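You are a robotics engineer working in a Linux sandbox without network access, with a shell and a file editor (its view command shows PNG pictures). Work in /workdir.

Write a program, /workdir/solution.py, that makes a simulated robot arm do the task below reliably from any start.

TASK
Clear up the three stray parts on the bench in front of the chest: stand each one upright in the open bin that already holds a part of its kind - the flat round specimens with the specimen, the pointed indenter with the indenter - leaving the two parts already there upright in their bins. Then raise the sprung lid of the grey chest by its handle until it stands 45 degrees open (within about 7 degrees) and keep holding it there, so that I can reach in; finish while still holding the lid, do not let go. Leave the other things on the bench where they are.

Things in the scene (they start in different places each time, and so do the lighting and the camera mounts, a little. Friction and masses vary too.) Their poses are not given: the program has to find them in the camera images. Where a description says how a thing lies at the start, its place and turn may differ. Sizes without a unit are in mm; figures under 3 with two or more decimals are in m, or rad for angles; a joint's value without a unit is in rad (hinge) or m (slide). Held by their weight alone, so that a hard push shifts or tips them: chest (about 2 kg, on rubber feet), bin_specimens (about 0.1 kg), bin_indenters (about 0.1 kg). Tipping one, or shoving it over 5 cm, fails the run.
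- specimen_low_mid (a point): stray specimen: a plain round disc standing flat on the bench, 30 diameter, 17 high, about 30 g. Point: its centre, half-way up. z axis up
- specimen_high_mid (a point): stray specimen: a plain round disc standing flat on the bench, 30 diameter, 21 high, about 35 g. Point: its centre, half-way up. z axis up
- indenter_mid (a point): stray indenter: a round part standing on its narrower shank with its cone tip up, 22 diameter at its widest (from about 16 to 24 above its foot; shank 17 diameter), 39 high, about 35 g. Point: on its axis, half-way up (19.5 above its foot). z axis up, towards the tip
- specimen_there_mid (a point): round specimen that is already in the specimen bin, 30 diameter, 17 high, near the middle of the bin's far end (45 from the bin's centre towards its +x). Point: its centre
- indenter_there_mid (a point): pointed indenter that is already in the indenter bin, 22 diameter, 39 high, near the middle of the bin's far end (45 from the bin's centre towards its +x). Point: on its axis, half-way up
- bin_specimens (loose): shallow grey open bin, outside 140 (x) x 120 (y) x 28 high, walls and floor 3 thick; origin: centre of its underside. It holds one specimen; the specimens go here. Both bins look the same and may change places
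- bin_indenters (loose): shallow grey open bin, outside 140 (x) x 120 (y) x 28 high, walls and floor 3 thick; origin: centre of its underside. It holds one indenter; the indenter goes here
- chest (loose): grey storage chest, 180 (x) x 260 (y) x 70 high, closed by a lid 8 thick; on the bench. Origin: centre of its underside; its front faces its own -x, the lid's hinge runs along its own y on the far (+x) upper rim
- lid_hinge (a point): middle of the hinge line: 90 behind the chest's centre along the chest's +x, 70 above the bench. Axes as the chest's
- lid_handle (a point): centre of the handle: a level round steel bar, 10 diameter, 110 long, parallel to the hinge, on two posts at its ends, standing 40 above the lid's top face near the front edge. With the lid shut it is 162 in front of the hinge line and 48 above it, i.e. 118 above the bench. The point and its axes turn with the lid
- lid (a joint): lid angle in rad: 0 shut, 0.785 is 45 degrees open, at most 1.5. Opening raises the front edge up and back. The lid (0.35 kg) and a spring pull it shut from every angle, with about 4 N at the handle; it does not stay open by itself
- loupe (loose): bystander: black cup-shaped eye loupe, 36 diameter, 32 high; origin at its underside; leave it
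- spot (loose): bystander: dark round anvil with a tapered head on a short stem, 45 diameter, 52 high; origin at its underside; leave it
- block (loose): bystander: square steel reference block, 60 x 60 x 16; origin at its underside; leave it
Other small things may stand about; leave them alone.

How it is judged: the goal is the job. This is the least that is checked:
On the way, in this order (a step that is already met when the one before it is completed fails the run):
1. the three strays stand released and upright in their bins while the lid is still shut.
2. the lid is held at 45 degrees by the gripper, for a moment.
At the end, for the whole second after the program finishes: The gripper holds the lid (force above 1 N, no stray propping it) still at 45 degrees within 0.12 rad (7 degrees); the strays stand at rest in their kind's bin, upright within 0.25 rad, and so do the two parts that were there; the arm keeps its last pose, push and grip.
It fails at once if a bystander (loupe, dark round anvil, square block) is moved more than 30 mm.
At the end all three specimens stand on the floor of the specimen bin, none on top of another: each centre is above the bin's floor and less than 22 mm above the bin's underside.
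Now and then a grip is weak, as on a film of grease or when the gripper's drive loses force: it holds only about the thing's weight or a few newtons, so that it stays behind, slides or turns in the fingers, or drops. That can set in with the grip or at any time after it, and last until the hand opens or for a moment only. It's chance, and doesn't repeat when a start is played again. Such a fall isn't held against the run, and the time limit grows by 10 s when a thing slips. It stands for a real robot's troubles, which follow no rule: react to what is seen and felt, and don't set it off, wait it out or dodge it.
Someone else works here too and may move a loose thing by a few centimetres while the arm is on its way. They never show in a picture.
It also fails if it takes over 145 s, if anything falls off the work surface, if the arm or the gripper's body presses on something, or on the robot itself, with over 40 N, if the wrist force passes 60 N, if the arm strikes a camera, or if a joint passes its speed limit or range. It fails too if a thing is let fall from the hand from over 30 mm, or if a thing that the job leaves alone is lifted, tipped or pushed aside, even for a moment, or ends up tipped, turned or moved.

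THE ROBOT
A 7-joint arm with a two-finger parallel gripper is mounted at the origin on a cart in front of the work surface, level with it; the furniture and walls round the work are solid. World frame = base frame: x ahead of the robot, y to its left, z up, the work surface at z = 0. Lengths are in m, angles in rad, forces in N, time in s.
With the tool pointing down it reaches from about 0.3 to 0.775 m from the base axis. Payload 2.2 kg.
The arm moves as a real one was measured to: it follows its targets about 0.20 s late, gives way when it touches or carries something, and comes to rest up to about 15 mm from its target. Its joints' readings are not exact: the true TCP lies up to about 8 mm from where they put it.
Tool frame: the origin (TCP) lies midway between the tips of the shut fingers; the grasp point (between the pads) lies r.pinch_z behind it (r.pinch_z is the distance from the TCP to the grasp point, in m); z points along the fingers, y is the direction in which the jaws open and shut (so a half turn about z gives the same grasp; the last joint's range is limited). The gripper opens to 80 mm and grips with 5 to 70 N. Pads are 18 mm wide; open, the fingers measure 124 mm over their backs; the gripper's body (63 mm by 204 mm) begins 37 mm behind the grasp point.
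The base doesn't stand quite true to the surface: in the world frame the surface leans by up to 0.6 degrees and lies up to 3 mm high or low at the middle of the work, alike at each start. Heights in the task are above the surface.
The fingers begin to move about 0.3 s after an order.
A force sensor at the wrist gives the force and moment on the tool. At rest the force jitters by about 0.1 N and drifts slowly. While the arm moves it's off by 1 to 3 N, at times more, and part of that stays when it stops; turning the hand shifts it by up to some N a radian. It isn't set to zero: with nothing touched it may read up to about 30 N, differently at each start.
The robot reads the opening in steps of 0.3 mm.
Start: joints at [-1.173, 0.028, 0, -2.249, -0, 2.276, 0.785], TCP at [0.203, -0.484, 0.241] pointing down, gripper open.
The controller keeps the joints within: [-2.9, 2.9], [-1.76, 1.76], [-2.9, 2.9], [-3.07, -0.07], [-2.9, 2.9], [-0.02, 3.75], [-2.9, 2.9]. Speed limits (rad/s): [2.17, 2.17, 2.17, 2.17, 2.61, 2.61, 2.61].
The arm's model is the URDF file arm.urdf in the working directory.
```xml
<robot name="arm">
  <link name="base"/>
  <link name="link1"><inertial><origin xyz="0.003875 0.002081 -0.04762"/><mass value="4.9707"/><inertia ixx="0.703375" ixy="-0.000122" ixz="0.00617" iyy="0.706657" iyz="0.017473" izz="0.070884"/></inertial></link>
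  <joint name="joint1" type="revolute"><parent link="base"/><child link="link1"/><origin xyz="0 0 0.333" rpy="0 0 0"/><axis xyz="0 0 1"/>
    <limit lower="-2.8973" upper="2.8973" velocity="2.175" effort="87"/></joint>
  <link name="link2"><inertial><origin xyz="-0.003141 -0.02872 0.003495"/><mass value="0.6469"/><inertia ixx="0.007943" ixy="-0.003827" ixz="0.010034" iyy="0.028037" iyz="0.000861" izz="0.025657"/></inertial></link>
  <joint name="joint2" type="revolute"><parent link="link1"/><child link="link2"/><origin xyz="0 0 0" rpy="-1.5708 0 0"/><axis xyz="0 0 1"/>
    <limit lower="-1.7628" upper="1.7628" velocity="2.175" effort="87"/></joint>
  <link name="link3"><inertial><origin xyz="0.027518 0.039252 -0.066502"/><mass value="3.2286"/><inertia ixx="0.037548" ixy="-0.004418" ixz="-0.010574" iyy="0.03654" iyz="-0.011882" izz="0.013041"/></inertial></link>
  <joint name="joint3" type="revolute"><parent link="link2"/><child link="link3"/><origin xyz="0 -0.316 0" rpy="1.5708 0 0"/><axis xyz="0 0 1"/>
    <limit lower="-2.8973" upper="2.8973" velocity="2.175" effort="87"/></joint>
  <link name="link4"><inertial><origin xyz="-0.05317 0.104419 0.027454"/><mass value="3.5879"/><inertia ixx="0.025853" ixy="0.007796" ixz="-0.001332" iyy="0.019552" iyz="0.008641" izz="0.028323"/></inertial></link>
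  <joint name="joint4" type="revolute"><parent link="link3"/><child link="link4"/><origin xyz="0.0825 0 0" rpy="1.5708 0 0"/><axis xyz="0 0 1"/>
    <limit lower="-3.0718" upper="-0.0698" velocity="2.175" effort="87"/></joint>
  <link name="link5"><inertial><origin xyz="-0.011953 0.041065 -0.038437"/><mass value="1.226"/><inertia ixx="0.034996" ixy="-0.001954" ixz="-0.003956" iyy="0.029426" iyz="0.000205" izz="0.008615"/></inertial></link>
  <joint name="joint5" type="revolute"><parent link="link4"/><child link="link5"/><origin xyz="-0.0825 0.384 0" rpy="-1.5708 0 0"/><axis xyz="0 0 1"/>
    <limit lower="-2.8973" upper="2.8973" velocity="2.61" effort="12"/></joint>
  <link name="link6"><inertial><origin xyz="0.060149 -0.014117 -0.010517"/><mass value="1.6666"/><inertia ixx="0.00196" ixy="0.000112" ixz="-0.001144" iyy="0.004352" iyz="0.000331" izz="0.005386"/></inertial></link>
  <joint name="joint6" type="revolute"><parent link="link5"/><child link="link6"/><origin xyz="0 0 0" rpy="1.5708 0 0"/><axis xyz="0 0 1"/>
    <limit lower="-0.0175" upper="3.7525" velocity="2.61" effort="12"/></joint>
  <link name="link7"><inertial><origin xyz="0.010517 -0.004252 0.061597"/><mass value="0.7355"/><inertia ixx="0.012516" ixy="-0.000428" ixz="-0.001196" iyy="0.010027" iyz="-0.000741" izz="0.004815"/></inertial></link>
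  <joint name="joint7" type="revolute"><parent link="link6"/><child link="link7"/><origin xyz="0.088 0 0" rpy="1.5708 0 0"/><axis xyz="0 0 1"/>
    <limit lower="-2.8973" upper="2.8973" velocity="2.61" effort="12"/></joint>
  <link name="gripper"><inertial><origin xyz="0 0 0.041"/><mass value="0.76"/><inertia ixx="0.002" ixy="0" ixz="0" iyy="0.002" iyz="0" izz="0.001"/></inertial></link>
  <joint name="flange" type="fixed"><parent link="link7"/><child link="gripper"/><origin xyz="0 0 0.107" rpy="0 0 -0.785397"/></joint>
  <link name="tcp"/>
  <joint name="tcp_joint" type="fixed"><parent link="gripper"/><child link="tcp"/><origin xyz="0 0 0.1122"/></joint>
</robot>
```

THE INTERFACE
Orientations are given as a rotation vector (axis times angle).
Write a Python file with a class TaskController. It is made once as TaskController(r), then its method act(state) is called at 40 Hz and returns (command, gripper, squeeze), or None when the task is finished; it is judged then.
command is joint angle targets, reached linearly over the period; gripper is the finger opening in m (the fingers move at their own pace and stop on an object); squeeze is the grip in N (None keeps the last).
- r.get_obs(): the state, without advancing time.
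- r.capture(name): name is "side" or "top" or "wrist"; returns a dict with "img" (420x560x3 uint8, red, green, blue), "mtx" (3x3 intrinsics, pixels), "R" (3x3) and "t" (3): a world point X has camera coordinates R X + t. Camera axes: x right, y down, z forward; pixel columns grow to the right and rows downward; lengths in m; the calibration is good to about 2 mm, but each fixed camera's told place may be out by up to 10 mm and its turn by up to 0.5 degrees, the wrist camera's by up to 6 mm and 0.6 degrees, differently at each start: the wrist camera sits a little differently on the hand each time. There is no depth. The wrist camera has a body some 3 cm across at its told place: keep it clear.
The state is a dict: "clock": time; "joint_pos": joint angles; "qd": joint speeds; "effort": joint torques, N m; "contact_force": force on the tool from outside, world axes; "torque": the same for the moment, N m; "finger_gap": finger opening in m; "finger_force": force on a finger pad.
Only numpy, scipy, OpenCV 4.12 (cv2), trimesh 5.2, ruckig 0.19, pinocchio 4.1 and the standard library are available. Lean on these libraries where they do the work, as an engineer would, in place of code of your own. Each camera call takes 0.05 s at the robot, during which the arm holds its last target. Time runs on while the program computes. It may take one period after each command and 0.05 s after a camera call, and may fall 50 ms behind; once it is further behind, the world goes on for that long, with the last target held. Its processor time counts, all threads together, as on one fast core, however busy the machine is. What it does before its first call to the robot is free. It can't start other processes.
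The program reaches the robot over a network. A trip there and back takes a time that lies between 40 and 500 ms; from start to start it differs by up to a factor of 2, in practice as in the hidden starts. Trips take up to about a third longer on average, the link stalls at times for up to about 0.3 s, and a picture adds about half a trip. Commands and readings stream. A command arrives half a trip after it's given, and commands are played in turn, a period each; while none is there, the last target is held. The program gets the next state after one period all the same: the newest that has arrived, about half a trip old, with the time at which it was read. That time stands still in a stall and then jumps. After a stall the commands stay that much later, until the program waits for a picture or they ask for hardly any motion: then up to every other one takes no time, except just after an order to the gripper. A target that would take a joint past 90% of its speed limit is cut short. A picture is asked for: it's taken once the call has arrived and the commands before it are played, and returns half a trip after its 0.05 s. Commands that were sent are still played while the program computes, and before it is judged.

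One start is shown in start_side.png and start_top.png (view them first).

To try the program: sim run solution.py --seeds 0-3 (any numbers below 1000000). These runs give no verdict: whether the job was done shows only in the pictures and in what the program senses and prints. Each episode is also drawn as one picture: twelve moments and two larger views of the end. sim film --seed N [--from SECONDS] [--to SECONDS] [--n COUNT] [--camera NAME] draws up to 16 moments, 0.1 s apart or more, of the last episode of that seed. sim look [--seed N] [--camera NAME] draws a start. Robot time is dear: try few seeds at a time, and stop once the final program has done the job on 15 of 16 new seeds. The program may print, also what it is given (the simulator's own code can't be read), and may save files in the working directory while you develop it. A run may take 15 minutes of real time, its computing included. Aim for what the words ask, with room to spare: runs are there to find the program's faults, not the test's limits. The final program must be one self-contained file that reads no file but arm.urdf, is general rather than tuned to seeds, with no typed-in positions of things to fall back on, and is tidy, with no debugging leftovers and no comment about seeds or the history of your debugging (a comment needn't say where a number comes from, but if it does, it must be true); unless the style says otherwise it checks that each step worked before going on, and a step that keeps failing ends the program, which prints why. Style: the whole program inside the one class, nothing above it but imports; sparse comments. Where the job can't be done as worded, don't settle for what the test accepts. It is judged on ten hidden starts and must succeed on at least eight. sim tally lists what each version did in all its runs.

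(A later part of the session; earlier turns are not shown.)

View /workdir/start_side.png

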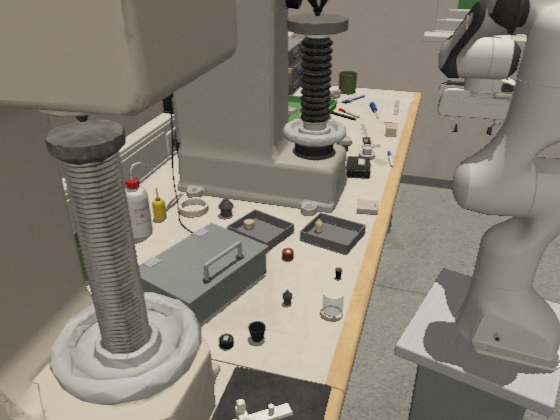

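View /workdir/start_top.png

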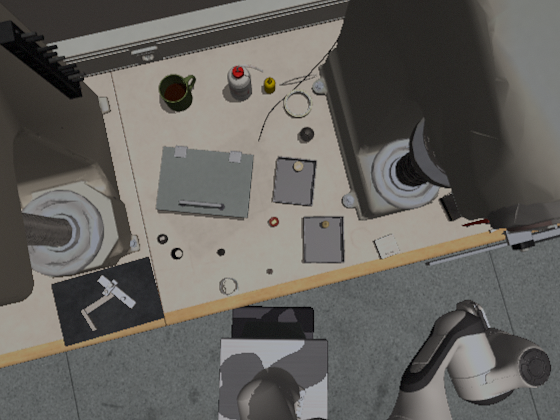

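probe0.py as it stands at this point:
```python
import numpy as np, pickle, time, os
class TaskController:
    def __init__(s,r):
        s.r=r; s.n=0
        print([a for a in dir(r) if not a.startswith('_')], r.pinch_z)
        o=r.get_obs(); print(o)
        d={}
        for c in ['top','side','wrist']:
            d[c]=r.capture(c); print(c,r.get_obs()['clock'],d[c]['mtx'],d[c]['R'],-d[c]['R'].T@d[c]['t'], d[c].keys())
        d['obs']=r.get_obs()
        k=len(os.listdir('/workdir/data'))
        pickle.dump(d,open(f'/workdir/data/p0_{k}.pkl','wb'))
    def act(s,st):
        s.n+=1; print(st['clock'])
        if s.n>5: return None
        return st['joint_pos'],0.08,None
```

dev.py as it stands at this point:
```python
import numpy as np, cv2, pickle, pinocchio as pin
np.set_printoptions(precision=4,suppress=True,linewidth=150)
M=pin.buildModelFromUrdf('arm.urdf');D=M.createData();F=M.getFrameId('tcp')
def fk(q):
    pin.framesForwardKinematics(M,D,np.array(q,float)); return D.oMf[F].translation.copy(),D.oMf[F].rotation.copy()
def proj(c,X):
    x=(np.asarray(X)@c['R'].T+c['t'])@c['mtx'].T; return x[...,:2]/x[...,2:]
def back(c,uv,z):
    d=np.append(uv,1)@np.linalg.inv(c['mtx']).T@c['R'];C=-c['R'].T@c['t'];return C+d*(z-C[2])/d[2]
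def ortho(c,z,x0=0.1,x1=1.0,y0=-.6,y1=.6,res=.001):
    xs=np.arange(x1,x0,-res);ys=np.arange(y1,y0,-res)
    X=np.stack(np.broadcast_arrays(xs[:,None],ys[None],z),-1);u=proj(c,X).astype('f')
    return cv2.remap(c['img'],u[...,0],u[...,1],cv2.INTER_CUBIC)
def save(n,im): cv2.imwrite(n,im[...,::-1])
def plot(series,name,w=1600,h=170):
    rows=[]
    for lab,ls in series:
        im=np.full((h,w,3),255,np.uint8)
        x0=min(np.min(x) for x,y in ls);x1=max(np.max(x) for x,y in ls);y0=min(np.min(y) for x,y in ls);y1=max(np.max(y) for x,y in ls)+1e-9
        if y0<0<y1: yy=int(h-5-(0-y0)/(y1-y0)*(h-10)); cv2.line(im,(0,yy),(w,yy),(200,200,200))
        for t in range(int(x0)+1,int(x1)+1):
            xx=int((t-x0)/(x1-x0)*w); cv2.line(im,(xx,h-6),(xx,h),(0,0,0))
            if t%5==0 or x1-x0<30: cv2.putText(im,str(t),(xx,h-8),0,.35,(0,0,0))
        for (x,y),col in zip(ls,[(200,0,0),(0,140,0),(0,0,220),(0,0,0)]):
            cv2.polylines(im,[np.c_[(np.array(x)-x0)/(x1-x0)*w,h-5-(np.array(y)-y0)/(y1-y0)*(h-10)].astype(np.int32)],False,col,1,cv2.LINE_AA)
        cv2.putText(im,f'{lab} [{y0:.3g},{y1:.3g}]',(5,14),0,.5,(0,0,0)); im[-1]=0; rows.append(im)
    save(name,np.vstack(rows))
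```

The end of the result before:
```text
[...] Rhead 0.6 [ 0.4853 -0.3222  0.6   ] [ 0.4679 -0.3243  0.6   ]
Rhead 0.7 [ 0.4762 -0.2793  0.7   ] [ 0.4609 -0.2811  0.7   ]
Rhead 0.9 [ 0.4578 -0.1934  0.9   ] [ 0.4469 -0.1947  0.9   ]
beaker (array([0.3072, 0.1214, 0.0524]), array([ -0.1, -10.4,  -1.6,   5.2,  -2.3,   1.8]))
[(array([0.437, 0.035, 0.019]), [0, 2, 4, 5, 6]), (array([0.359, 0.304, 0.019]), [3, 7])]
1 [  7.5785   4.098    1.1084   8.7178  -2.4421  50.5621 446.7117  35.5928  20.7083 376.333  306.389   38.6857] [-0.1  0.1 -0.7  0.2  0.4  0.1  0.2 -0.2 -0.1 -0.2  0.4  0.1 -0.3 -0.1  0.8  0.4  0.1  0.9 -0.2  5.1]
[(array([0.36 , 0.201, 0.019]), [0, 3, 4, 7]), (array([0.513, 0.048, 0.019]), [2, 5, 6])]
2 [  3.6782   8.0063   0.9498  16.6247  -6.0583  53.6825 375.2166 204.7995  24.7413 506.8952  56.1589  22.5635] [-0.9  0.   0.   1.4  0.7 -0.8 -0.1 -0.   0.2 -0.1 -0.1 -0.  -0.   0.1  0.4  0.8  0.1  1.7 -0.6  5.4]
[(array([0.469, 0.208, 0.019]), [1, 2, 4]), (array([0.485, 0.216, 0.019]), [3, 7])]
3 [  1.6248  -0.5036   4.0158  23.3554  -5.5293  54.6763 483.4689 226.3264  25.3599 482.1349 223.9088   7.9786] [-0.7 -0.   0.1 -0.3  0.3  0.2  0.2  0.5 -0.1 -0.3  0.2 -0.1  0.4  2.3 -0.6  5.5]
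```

```bash
cd /workdir; cat > probe2.py <<'E'
import numpy as np, pickle, os, pinocchio as pin
from scipy.spatial.transform import Rotation as Rot
class TaskController:
    MID=np.array([.1,-1.25,0,.5,0,.08,0]);HALF=np.array([.55,1.0,0,.88,0,.58,.36])
    def __init__(s,r):
        s.M=pin.buildModelFromUrdf('arm.urdf');s.D=s.M.createData();s.F=s.M.getFrameId('tcp')
        s.r=r; s.st=r.get_obs(); s.q=s.st['joint_pos'].copy(); s.g=0.056; s.s=np.zeros(7); s.qp=s.q.copy(); s.k=0
        s.log=[];s.pics=[]; s.gen=s.run()
    def fk(s,q):
        pin.framesForwardKinematics(s.M,s.D,q); return s.D.oMf[s.F].translation.copy(),s.D.oMf[s.F].rotation.copy()
    def ik(s,p,R,q):
        q=q.copy()
        for i in range(30):
            a,B=s.fk(q); e=np.r_[p-a,pin.log3(R@B.T)]
            J=pin.computeFrameJacobian(s.M,s.D,q,s.F,pin.LOCAL_WORLD_ALIGNED)
            dq=np.linalg.solve(np.vstack([J,np.eye(7)[2]]),np.r_[e,-q[2]]); q+=dq
            if abs(dq).max()<1e-5:break
        return q
    def down(s,y,a=0,b=0): return Rot.from_euler('xy',[a,b]).as_matrix()@Rot.from_euler('z',y).as_matrix()@np.diag([1.,-1,-1])
    def go(s,p,R,T):
        p0,R0=s.fk(s.q); n=int(T*40); w=pin.log3(R@R0.T)
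        for i in range(1,n+1):
            u=i/n;u=u**3*(10-15*u+6*u*u); s.q=s.ik(p0+(np.array(p)-p0)*u,pin.exp3(w*u)@R0,s.q); yield
    def wait(s,T):
        for i in range(int(T*40)): yield
    def rep(s,n,o):
        print(n,round(o['clock'],2),(1000*s.fk(o['joint_pos'])[0]).round(1),(1000*(s.fk(o['joint_pos'])[0]-s.fk(s.q)[0])).round(1),(1000*(o['joint_pos']-s.q)).round(0),o['contact_force'].round(1))
    def cap(s,n):
        c=s.r.capture(n);c['name']=n;c['obs']=s.r.get_obs();c['q']=s.q.copy();s.pics.append(c);s.rep(n,c['obs'])
    def run(s):
        s.cap('top');s.cap('side')
        yield from s.go([.27,-.3,.3],s.down(-.8),1.3)
        d=s.down
        for p,R,T in [([.5,-.03,.38],d(0,0,-.3),2.2),([.40,.14,.36],d(0,0,-.3),1.5),([.58,.24,.33],d(0,0,-.15),1.5),([.47,.18,.28],d(1.5),2),([.40,.12,.25],d(1.5,-.35,0),1.3),([.42,.08,.2],d(0,.35,0),2),([.42,.06,.2],d(-1.5),2),
              ([.48,-.02,.25],d(-1.5,.3,0),1.3),([.62,-.05,.2],d(-1.5),1.5),([.63,-.07,.13],d(0),2),([.44,-.09,.13],d(0),1.5),([.43,.05,.13],d(0,0,-.3),1.5),([.41,.05,.08],d(0),1.2)]:
            yield from s.go(p,R,T); yield from s.wait(.6); s.cap('wrist')
        for x,y in [(.36,.04)]:
            yield from s.go([x,y,.08],d(1.3),1.6)
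            yield from s.go([x,y,.015],d(1.3),1.); yield from s.wait(1.); s.rep('above',s.st)
            for z in (.007,0,-.007,-.014):
                yield from s.go([x,y,z],d(1.3),.4); yield from s.wait(.9); s.rep('touch',s.st)
            s.cap('wrist'); s.cap('top'); s.cap('side')
            yield from s.go([x,y,.12],d(1.3),1.)
        k=len(os.listdir('/workdir/data'))
        pickle.dump((s.pics,s.log),open(f'/workdir/data/p2_{k}.pkl','wb'))
    def act(s,st):
        s.st=st
        try: next(s.gen)
        except StopIteration: return None
        s.s=np.clip(s.s+np.clip((s.q-s.qp)/.001,-.4,.4),-1,1); s.qp=s.q.copy(); s.k=min(1,s.k+.1)
        p,R=s.fk(s.q);J=pin.computeFrameJacobian(s.M,s.D,s.q,s.F,pin.LOCAL_WORLD_ALIGNED).copy()
        J[:3]+=np.cross(J[3:].T,-.112*R[:,2]).T
        K=J.T@np.diag([380]*3+[14]*3)@J+np.diag([40,30,50,25,35,25,10])
        c=s.q+np.linalg.solve(K,s.k*s.MID+s.HALF*s.s)
        s.log.append((st,s.q.copy(),s.g))
        return c,s.g,20
E
sim run probe2.py --seeds 0; python3 -c "
from dev import *
P,L=pickle.load(open('data/p2_4.pkl','rb'))
W=[c['img'] for c in P if c['name']=='wrist']+[P[-1]['img']]
save('a.png',np.vstack([np.hstack(W[3*j:3*j+3]) for j in range(5)]))"
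```

View /workdir/a.png

```text
seed 0: ran (55.33 s)
  peaks (forces smoothed over 0.04 s; joint_speed as a share of its limit): {'wrist_N': 19.68, 'joint_speed': 0.8}
  printed:
    top 0.49 [ 203.4 -484.   240.3] [-0. -0. -0.] [ 0.  0. -0. -0. -0.  0. -0.] [  9.6  19.2 -31.8]
    side 1.24 [ 203.4 -484.   240.3] [-0. -0.  0.] [ 0. -0. -0. -0.  0.  0. -0.] [  9.6  19.1 -31.7]
    wrist 6.07 [500.3 -30.5 378.8] [ 0.3 -0.5 -1.2] [ -2.   3.   4.   1. -11.  -1.   4.] [  9.1  18.8 -31.7]
    wrist 8.9 [397.8 142.6 359.4] [-2.2  2.6 -0.6] [ -1.  -1.   4.  -1.  25.  -4. -13.] [  9.   18.8 -31.9]
    wrist 11.74 [581.8 236.6 328.8] [ 1.8 -3.4 -1.2] [ -4.   3.   4.   1. -27.  -1.   7.] [  8.9  18.8 -32. ]
    wrist 15.09 [471.3 178.9 280.1] [ 1.3 -1.1  0.1] [ -1.   2.   3.   3. -17.  -1.   7.] [  9.2  18.1 -31.6]
    wrist 17.73 [399.1 122.6 249.8] [-0.9  2.6 -0.2] [-5.  0.  3.  2. 26.  2. -9.] [  9.3  18.2 -31.8]
    wrist 21.07 [420.7  78.1 199. ] [ 0.7 -1.9 -1. ] [ -1.   5.   1.   5. -28.  -0.  10.] [  9.4  18.9 -31.8]
    wrist 24.41 [419.4  62.  199.2] [-0.6  2.  -0.8] [ -1.   3.   1.   2.  28.  -4. -14.] [  9.7  19.3 -31.7]
    wrist 26.92 [478.9 -23.6 248.4] [-1.1 -3.6 -1.6] [ -1.   3.  -0.   3. -27.  -3.  11.] [  9.7  19.  -31.7]
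    wrist 29.89 [619.8 -47.4 199. ] [-0.2  2.6 -1. ] [ -0.   2.  -0.   2.  26.  -4. -12.] [  9.8  19.  -31.7]
    wrist 33.23 [630.7 -67.3 130.2] [0.7 2.7 0.2] [ 1.  1. -0.  1. 24. -1. -9.] [  9.1  18.9 -31.5]
    wrist 36.08 [441.2 -88.1 130.7] [1.2 1.9 0.7] [  3.   0.  -0.   3.  24.  -3. -10.] [  9.1  18.7 -31.9]
    wrist 38.9 [430.8  50.2 129.1] [ 0.8  0.2 -0.9] [  7.   4.  -0.   4.  31.  -6. -19.] [  9.4  18.7 -31.6]
    wrist 41.48 [411.6  48.2  80. ] [ 1.6 -1.8  0. ] [ -6.   3.  -0.   5. -30.  -2.  14.] [  9.2  19.4 -31.6]
    above 45.08 [362.5  41.2  15.2] [2.5 1.2 0.2] [ -2.   2.  -0.   6. -26.  -2.  14.] [  9.1  18.1 -31.4]
    touch 46.38 [362.4  41.3   7.7] [2.4 1.3 0.7] [ -2.   0.  -0.   5. -26.  -3.  14.] [  9.2  18.2 -31.7]
    touch 47.68 [362.2  41.4   3.5] [2.2 1.4 3.5] [ -2. -11.  -0.   0. -25.  -7.  14.] [  6.7  18.1 -24.9]
    touch 48.98 [361.8  41.    3.6] [ 1.8  1.  10.6] [ 13. -40.  -1. -13.  31. -19. -15.] [  6.3  19.  -21. ]
    touch 50.27 [361.2  41.    4. ] [ 1.2  1.  18. ] [ 13. -69.   1. -34.  30. -14. -13.] [  4.1  19.  -13.1]
    wrist 51.09 [361.2  41.    4. ] [ 1.2  1.  18. ] [ 13. -69.   1. -34.  29. -14. -13.] [  4.4  18.9 -13.2]
    top 51.83 [361.2  41.    4. ] [ 1.2  1.  18. ] [ 13. -69.   1. -34.  29. -14. -13.] [  4.   19.  -12.8]
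    side 52.56 [361.2  41.    4. ] [ 1.2  1.  18. ] [ 13. -69.   1. -34.  29. -14. -13.] [  4.4  18.9 -12.7]
seed 0 drawn, picture: /workdir/pics/film_5_0.png
1 run
```

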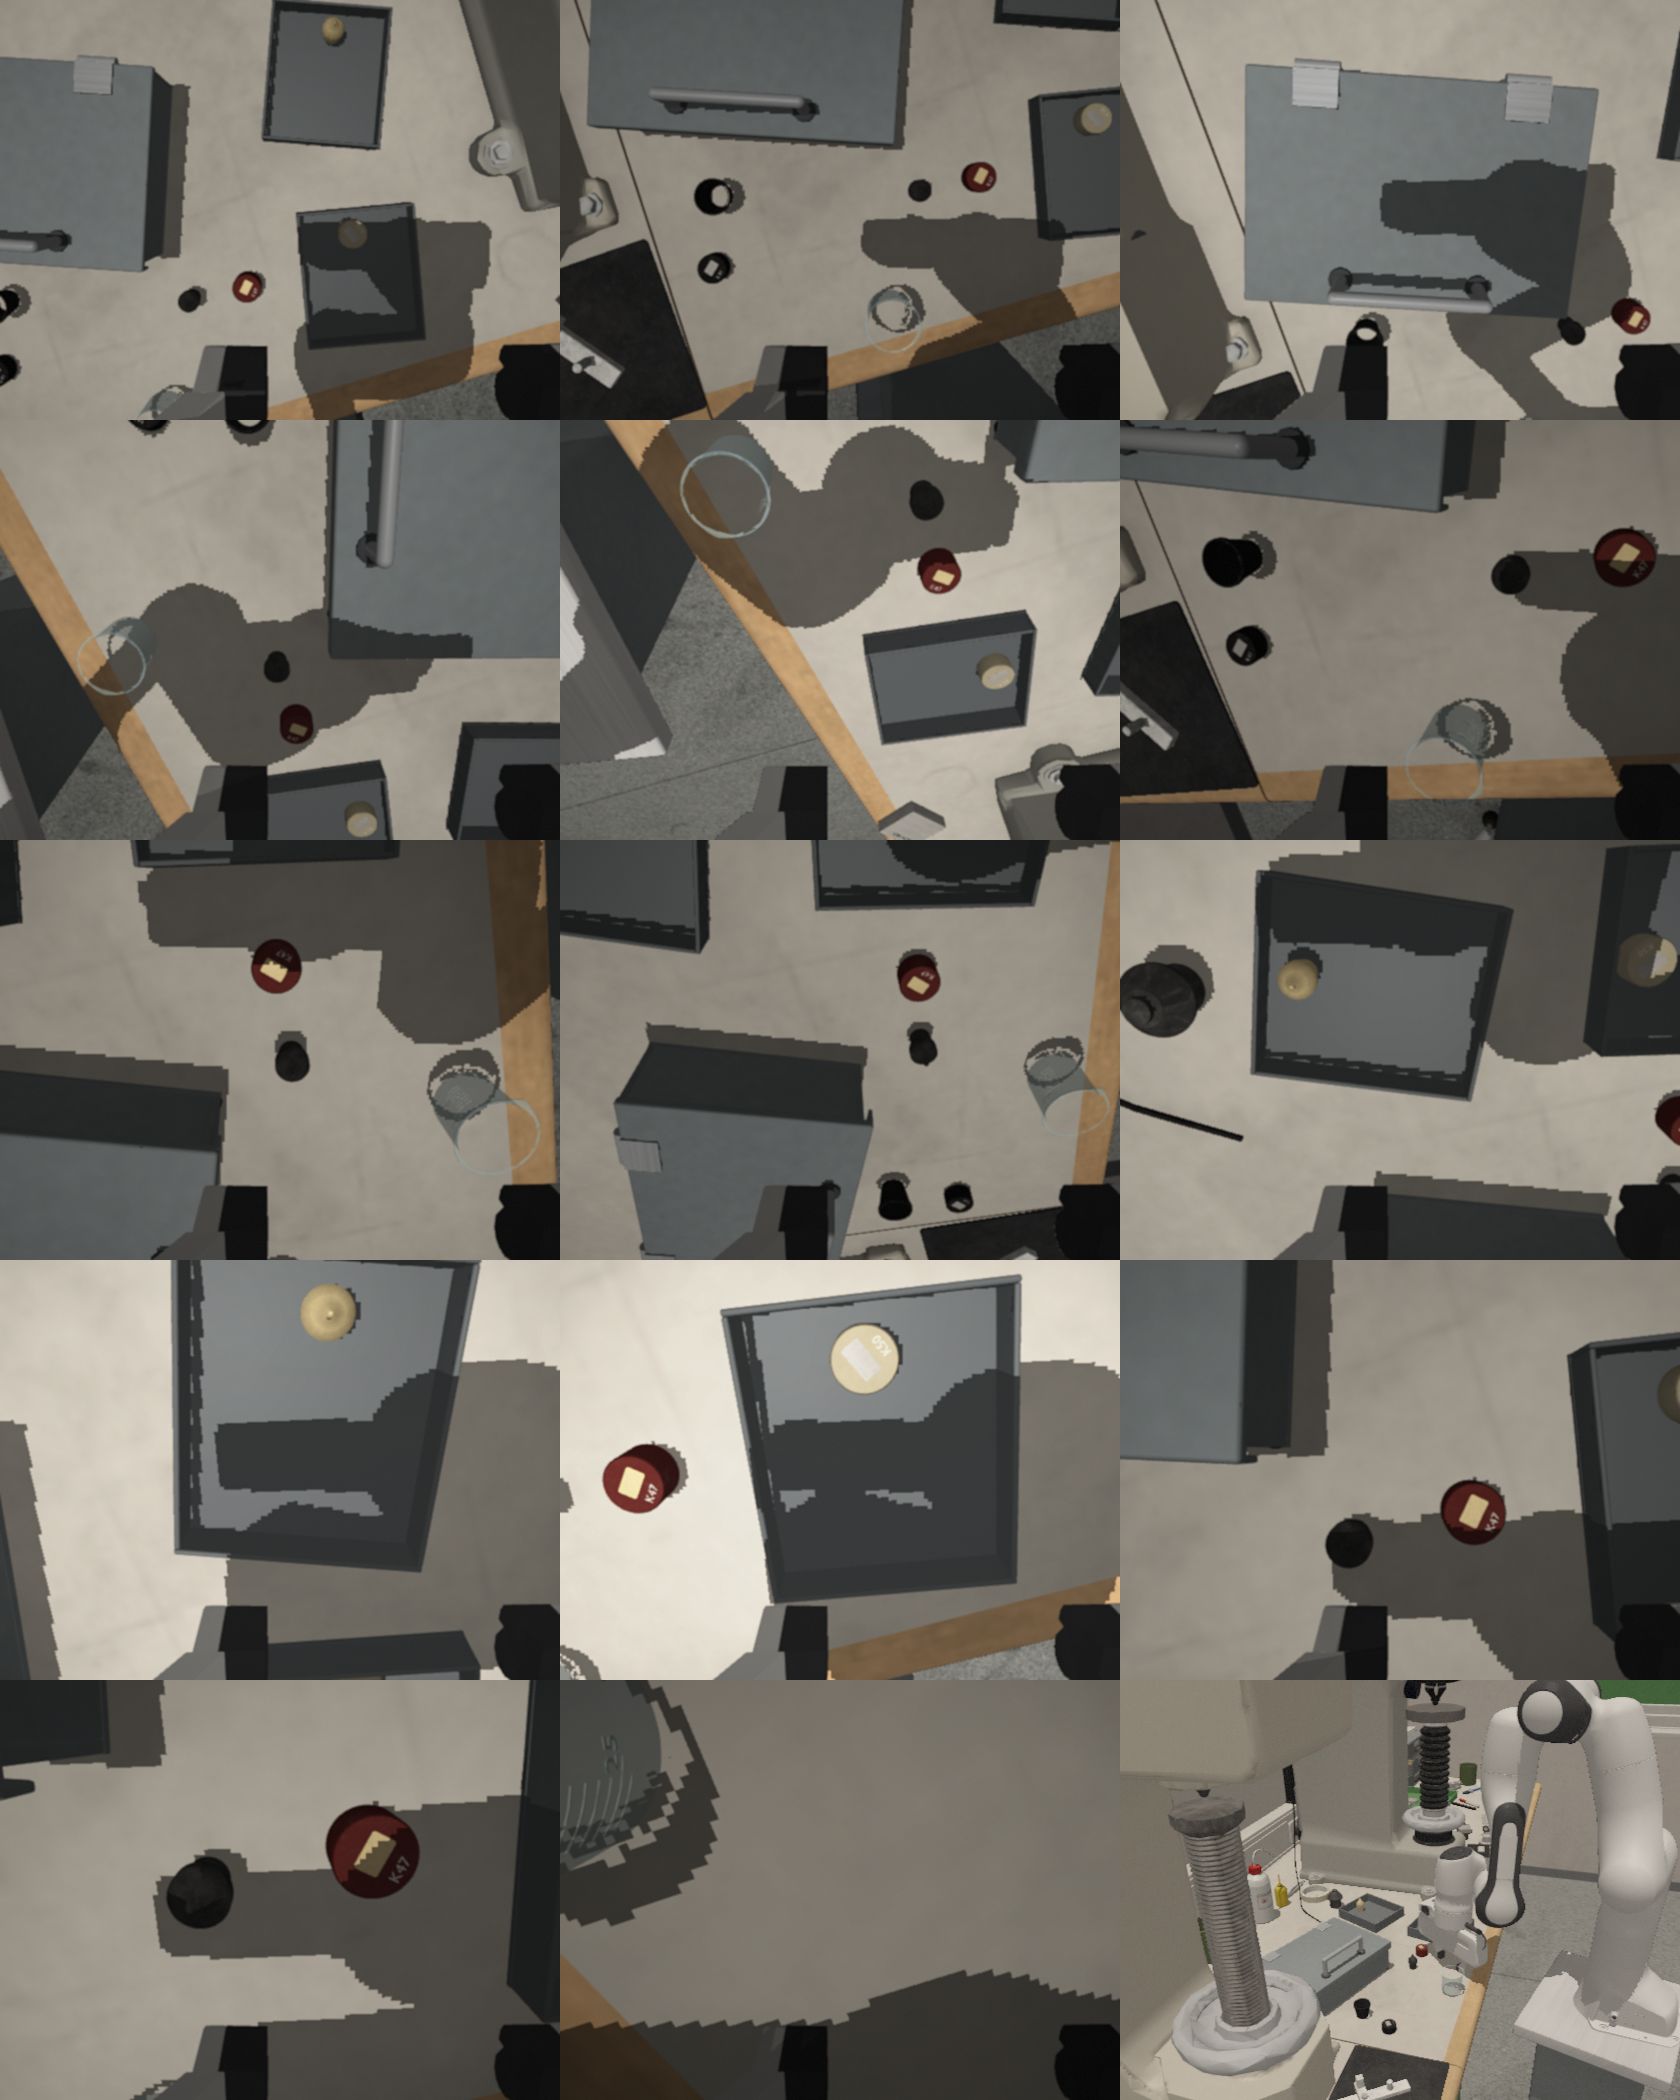

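```bash
cd /workdir; cat > ba2.py <<'E'
from dev import *
import sys
from scipy.optimize import least_squares
from scipy.spatial.transform import Rotation as Rot
P=pickle.load(open('data/p2_4.pkl','rb'))[0]+pickle.load(open('data/p1_1.pkl','rb'))[0][3:11]
W=[c for c in P if c['name']=='wrist']
for c in W: c['L']=cv2.GaussianBlur(np.log(c['img'].astype('f')+15),(0,0),.7)
p,R=fk(W[0]['obs']['joint_pos']);MC=R.T@(-W[0]['R'].T@W[0]['t']-p);MR=R.T@W[0]['R'].T
def cam(c,x):
    p,R=fk(c['obs']['joint_pos']+x['dq']);C=p+R@(MC+x['mt']);Rc=R@Rot.from_rotvec(x['mr']).as_matrix()@MR
    return dict(R=Rc.T,t=-Rc.T@C,mtx=c['mtx']+np.array([[x['k'][0],0,x['k'][1]],[0,x['k'][0],x['k'][2]],[0,0,0]])*100,C=C)
X=dict(dq=np.array([0,0,0,0,0,0,.05]),mt=np.array([.006,-.002,0]),mr=np.array([.005,0,0]),k=np.zeros(3),plane=np.array([.003,0,0]),red=np.array([.4467,.0356,.021,.015]),blk=np.array([.372,.308,.017,.015]),
  ind=np.array([.438,.098,.0,.011]),b1=np.array([.452,-.076,.04]),b2=np.array([.66,-.048,-.11]),ch=np.array([.585,.25,-.1,.09,.13,.078]))
SIG=dict(dq=.03,mt=.005,mr=.008,k=float(sys.argv[1]),plane=.01)
def zb(x,p): return x['plane'][0]+(p[...,0]-.5)*x['plane'][1]+(p[...,1]-.1)*x['plane'][2]
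a=np.linspace(0,2*np.pi,40,endpoint=False);N=np.c_[np.cos(a),np.sin(a)]
def model(x,v):
    C=v['C'];out=[]
    for n in ('red','blk','ind'):
        o=x[n];prof=[(0,o[3]),(o[2],o[3])] if n!='ind' else [(0,.0085),(.016,o[3]),(.024,o[3]),(.039,.001)]
        z=np.array(prof)[:,0]+zb(x,o[:2]);r=np.array(prof)[:,1];s=C[2]/(C[2]-z)
        i=((N@(o[:2]-C[:2]))[:,None]*s+r*s).argmax(1)
        out.append((np.c_[o[:2]+r[i,None]*N,z[i]],N,1))
    for n in ('b1','b2','ch'):
        o=x[n];hx,hy,h=(.07,.06,.028) if n!='ch' else o[3:]
        Rz=np.array([[np.cos(o[2]),-np.sin(o[2])],[np.sin(o[2]),np.cos(o[2])]]);t=np.linspace(-.85,.85,12)
        for d,e,u,w in [(Rz[:,0],Rz[:,1],hx,hy),(-Rz[:,0],Rz[:,1],hx,hy),(Rz[:,1],Rz[:,0],hy,hx),(-Rz[:,1],Rz[:,0],hy,hx)]:
            p=o[:2]+d*u+t[:,None]*e*w; top=(C[:2]-o[:2])@d<u
            out.append((np.c_[p,zb(x,p)+(h if top or n=='ch' else 0)],np.tile(d,(12,1)),1 if top or n!='ch' else 0))
    return np.vstack([o[0] for o in out]),np.vstack([o[1] for o in out]),np.hstack([[o[2]]*len(o[0]) for o in out])
keys=list(X);sz=np.cumsum([0]+[len(X[k]) for k in keys])
un=lambda v:{k:v[sz[i]:sz[i+1]] for i,k in enumerate(keys)}
v=np.hstack([X[k] for k in keys])
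for reach in (16,12,8,5,3,3):
    x=un(v);cor=[]
    for c in W:
        vw=cam(c,x);Xs,n,pol=model(x,vw);u=proj(vw,Xs);t=proj(vw,Xs+.001*np.c_[-n[:,1],n[:,0],0*n[:,0]])-u;o=proj(vw,Xs+.001*np.c_[n,0*n[:,0]])-u
        m=np.c_[t[:,1],-t[:,0]];m/=np.linalg.norm(m,axis=1)[:,None];m*=np.sign((m*o).sum(1))[:,None]
        d=np.arange(-reach,reach+.1,.25);S=(u[:,None]+m[:,None]*d[:,None]).astype('f')
        I=cv2.remap(cv2.GaussianBlur(c['img'].astype('f'),(0,0),.6),S[...,0],S[...,1],cv2.INTER_CUBIC)[...,1]
        g=I[:,4:]-I[:,:-4];gl=g/(I[:,4:]+I[:,:-4]+20)*2
        i=gl.argmax(1);k=np.arange(len(i))
        win=np.abs(np.arange(g.shape[1])-i[:,None])<=5;wt=np.clip(g,0,None)**2*win;off=(wt*d[2:-2]).sum(1)/(wt.sum(1)+1e-9)
        ok=(gl[k,i]>.08)&(u[:,0]>5)&(u[:,0]<555)&(u[:,1]>5)&(u[:,1]<335)&(pol>0)&((Xs@vw['R'].T+vw['t'])[:,2]>0)
        cor.append((ok,u+m*off[:,None],m))
    def res(v):
        x=un(v);r=[]
        for c,(ok,e,m) in zip(W,cor):
            vw=cam(c,x);r.append(((proj(vw,model(x,vw)[0])-e)*m).sum(1)[ok])
        return np.hstack(r+[x[k]/s for k,s in SIG.items()]+[(x['ch'][5:]-.078)/.0005,x['ind'][2:3]])
    r=least_squares(res,v,loss='cauchy',f_scale=max(reach/6,.7),x_scale=.001,max_nfev=15);v=r.x
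    print(reach,np.median(abs(r.fun)),len(r.fun))
sd=un(np.sqrt(np.diag(np.linalg.inv(r.jac.T@r.jac))))
for k,val in un(v).items():print(k,(val*1000).round(1),(sd[k]*1000).round(1))
x=un(v);ims=[]
for c in W[:15]:
    vw=cam(c,x);im=cv2.resize(c['img'],None,fx=1,fy=1);u=proj(vw,model(x,vw)[0])
    for p in u:
        if 0<p[0]<559 and 0<p[1]<419: im[int(round(p[1])),int(round(p[0]))]=(0,255,0)
    ims.append(im)
save('a.png',np.vstack([np.hstack(ims[3*j:3*j+3]) for j in range(4)]))
c=W[1];vw=cam(c,x);p,R=fk(c['obs']['joint_pos']+x['dq']);g=c['obs']['finger_gap']/2
print(g,proj(vw,p+np.array([[.0088,-g,0],[.0088,g,0]])@R.T))
c=W[13];p,R=fk(c['obs']['joint_pos']+x['dq']);print('touch',p,zb(x,p),R[2])
E
python3 ba2.py .0001; python3 ba2.py .05
```

View /workdir/a.png

```text
16 0.43771413840217327 2184
12 0.33462661978257197 2213
8 0.3202018615331644 2213
5 0.25799936776594656 2195
3 0.24508913702633434 2186
3 0.24531092509886304 2185
dq [-0.8  0.5  5.2 -1.9 18.9 -7.3 33.8] [30.1  1.9  0.5  1.1  0.3  0.6  8.3]
mt [ 4.  -3.1  3.2] [0.3 0.6 0.3]
mr [-8.4  1.3  0.9] [0.5 0.6 8.3]
k [-0. -0.  0.] [0.1 0.1 0.1]
plane [ 1.7 -7.6  3.6] [0.7 1.6 1.2]
red [439.9  40.3  19.5  14.6] [ 1.2 13.2  0.2  0. ]
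blk [358.3 310.6  14.   14.6] [ 9.3 10.8  0.5  0.1]
ind [429.1 100.5   0.   10.5] [   3.    12.9 1000.     0.1]
b1 [449.3 -77.5  53.6] [ 2.3 13.5 30.1]
b2 [ 656.   -49.4 -120.8] [ 1.5 19.7 30.1]
ch [ 577.1  251.6 -103.    93.3  133.1   75.1] [ 7.6 17.4 30.1  0.2  0.3  0.6]
0.028013999999999997 [[265.5636 337.9302]
 [503.2554 336.4284]]
touch [0.3592 0.0409 0.003 ] 0.0025588240968369563 [-0.0038  0.0164 -0.9999]
16 0.4462057807519062 2184
12 0.334888254083638 2212
8 0.31200275424910157 2213
5 0.258761983186806 2194
3 0.2395105239768089 2188
3 0.23621950337198827 2185
dq [-4.9 -2.1  5.3 -3.4 18.9 -7.2 34.2] [32.5  2.5  0.5  1.4  0.3  0.6  8.3]
mt [ 3.8 -3.1  3.9] [0.3 0.6 0.5]
mr [-7.   1.4  0.9] [1.  1.6 8.3]
k [-11.5  -6.   -0.6] [6.3 5.  8.1]
plane [ 2.4 -5.7  4.5] [0.8 2.  1.3]
red [439.9  38.5  19.5  14.6] [ 1.3 14.3  0.2  0. ]
blk [359.4 309.1  14.   14.6] [10.1 11.7  0.5  0.1]
ind [429.4  98.8  -0.   10.5] [   3.2   14.  1000.     0. ]
b1 [448.8 -79.3  49.6] [ 2.6 14.6 32.6]
b2 [ 655.7  -52.  -124.7] [ 1.7 21.3 32.6]
ch [ 578.   249.2 -107.1   93.3  133.2   75. ] [ 8.1 18.8 32.5  0.2  0.3  0.7]
0.028013999999999997 [[265.3302 338.4227]
 [504.1532 337.1142]]
touch [0.3593 0.0395 0.0037] 0.0029702289888063377 [-0.0034  0.0175 -0.9998]
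```

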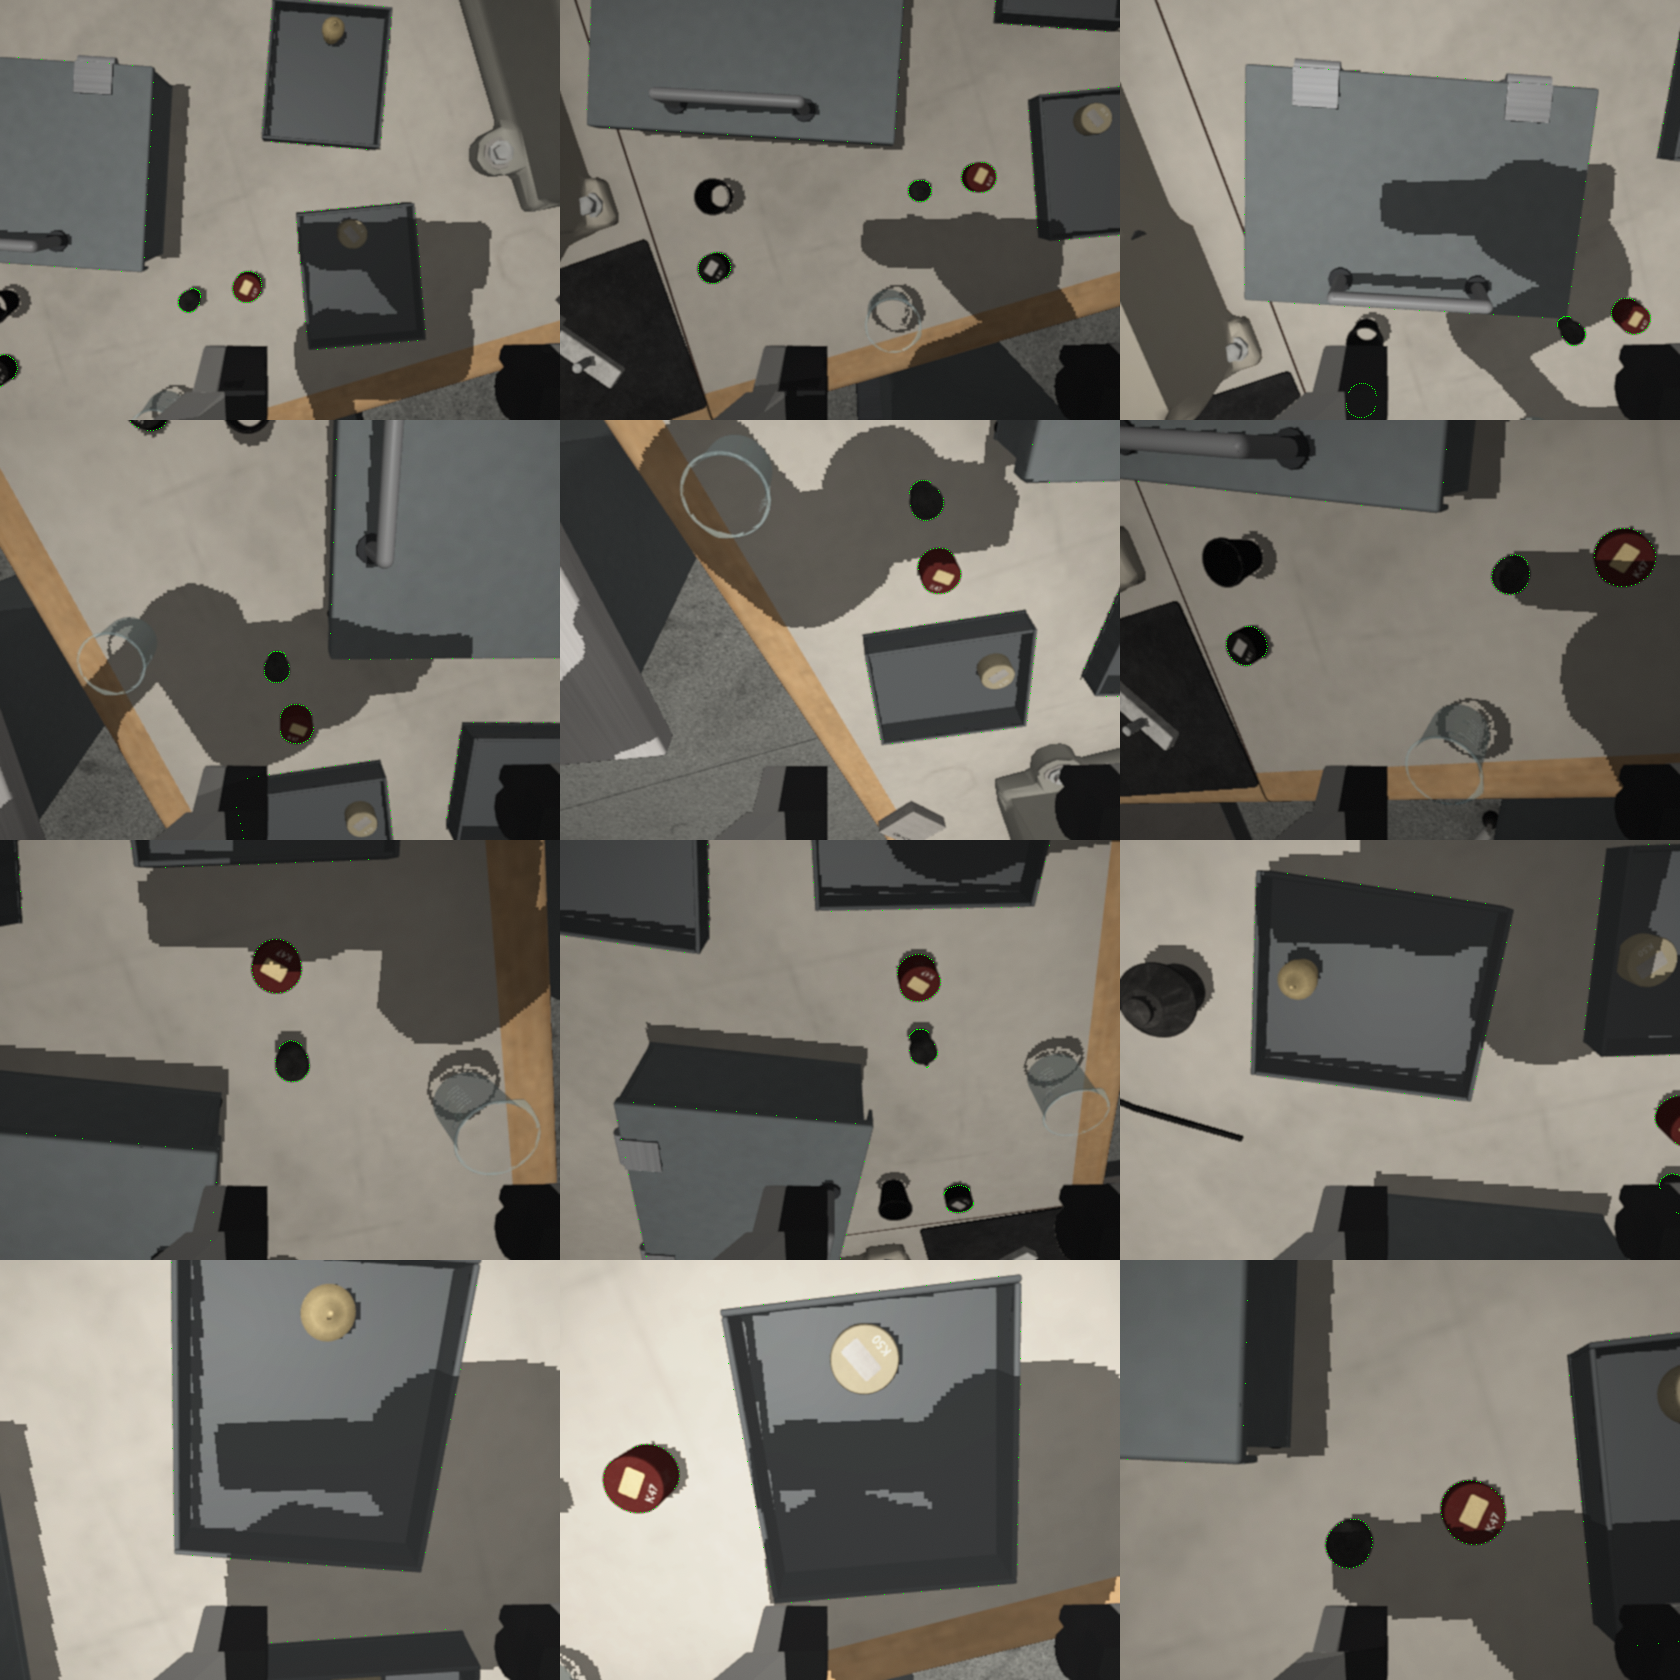

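```bash
cd /workdir; python3 - <<'E'
s=open('ba2.py').read()
s=s.replace("def cam(c,x):","""def proj(c,X):
    x=np.asarray(X)@c['R'].T+c['t'];x=x[...,:2]/x[...,2:];r2=np.minimum((x**2).sum(-1,keepdims=True),1)
    return x*(1+c['d']*r2)*c['mtx'][0,0]+c['mtx'][:2,2]
def cam(c,x):""").replace("*100,C=C)","*100,C=C,d=x['d'][0])").replace("X=dict(","X=dict(d=np.zeros(1),eb=np.zeros(1),").replace(".sum(1)[ok])",".sum(1)[ok]+100*x['eb'][0])")
s=s.replace("(x['ch'][5:]-.078)/.0005","(x['ch'][5:]-.078)/.005")
open('ba3.py','w').write(s)
E
python3 ba3.py .0001 | tail -18; python3 ba3.py .05 | tail -18;  python3 -c "
from dev import *
P,L=pickle.load(open('data/p2_4.pkl','rb'))
W=[c['img'] for c in P if c['name']=='wrist']
g=lambda im,k:cv2.resize((255*(im/255.)**.55).astype(np.uint8),None,fx=k,fy=k,interpolation=cv2.INTER_CUBIC)
save('a.png',np.vstack([g(W[12][100:260,150:450],5),g(W[7][100:260,150:450],5),g(W[10][330:,260:],5)]))
print(W[10][338:352,250,1],W[10][338:352,520,1],W[10][350,262:273,1],W[10][348,498:512,1])
"
```

View /workdir/a.png

```text
3 0.19142474444705726 2184
3 0.19317777448777718 2183
d [4.4] [2.2]
eb [-7.7] [0.6]
dq [-0.3 -1.5  5.  -5.  19.  -7.3 33.9] [30.   2.2  0.5  1.2  0.3  0.5  8.3]
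mt [ 3.8 -3.2  2.9] [0.3 0.6 0.3]
mr [-8.9  1.7  0.9] [0.5 0.6 8.3]
k [-0. -0.  0.] [0.1 0.1 0.1]
plane [  0.8 -17.7  -2.7] [0.8 1.9 1.4]
red [438.5  40.3  20.   14.9] [ 1.2 13.1  0.2  0.1]
blk [356.8 310.1  15.1  15. ] [ 9.3 10.7  0.5  0.1]
ind [427.8 100.4   0.   11.1] [   3.    12.8 1000.     0.1]
b1 [448.1 -77.   52.3] [ 2.3 13.4 30. ]
b2 [ 653.7  -49.8 -121.7] [ 1.5 19.6 30.1]
ch [ 575.9  251.6 -102.9   93.7  133.6   77.4] [ 7.6 17.3 30.   0.2  0.3  0.7]
0.028013999999999997 [[265.6763 336.5878]
 [503.1062 335.1634]]
touch [0.3579 0.041  0.0032] 0.0035012599539228266 [-0.0042  0.0154 -0.9999]
3 0.19066880825392124 2188
3 0.19228155618564008 2184
d [4.6] [2.5]
eb [-7.5] [0.6]
dq [-0.2 -2.9  5.  -5.8 19.1 -7.2 34.1] [30.   2.6  0.5  1.5  0.3  0.6  8.3]
mt [ 3.7 -3.2  3.3] [0.3 0.6 0.5]
mr [-8.2  2.1  0.9] [1.1 1.6 8.3]
k [-6.2 -3.5 -2.4] [6.  5.4 7.8]
plane [  1.2 -16.5  -2.1] [0.9 2.3 1.4]
red [438.5  40.3  20.   14.9] [ 1.2 13.1  0.2  0.1]
blk [356.8 310.1  15.1  15. ] [ 9.3 10.7  0.5  0.1]
ind [427.8 100.4  -0.   11.1] [   3.    12.8 1000.     0.1]
b1 [448.1 -76.9  52.5] [ 2.3 13.4 30. ]
b2 [ 653.8  -49.8 -121.6] [ 1.5 19.6 30.1]
ch [ 575.9  251.6 -102.8   93.7  133.6   77.3] [ 7.6 17.3 30.   0.2  0.3  0.7]
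0.028013999999999997 [[265.6435 336.9882]
 [503.7629 335.6641]]
touch [0.358  0.0411 0.0035] 0.003682449287299025 [-0.004   0.016  -0.9999]
[ 56  60  81 107 115 115 110  88  51  29  27  29  30  30] [94 93 92 93 91 84 58 35 26 26 27 29 27 28] [ 30  30  29  29  44  77 107 115 116 115 115] [94 90 78 56 37 26 27 27 25 27 27 25 28 26]
```

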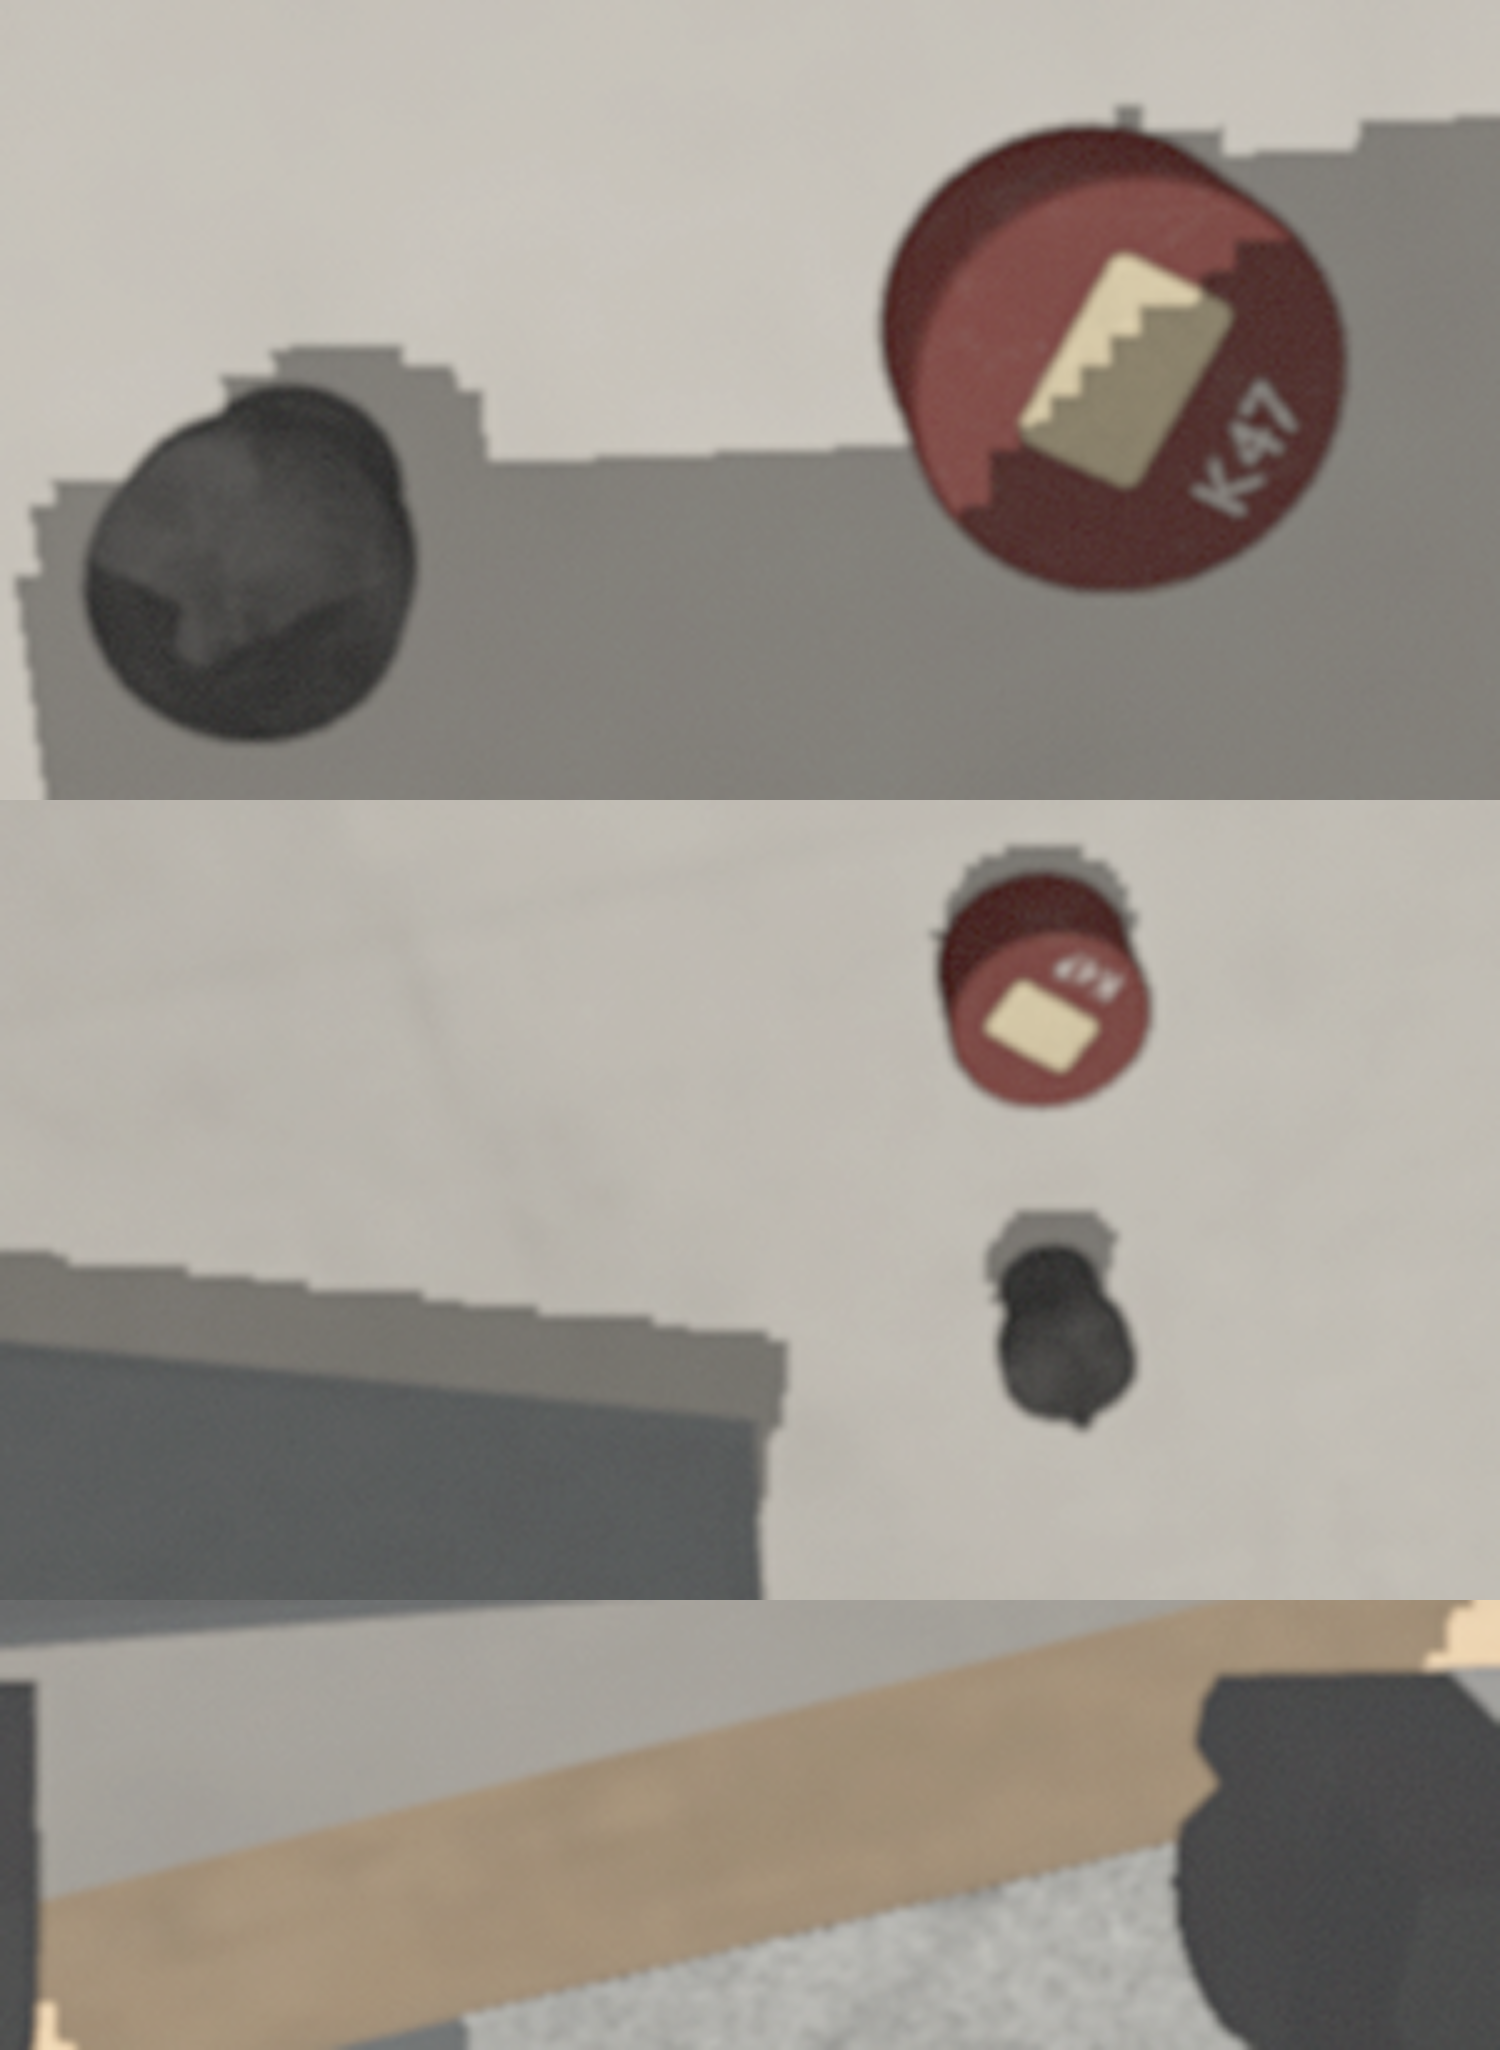

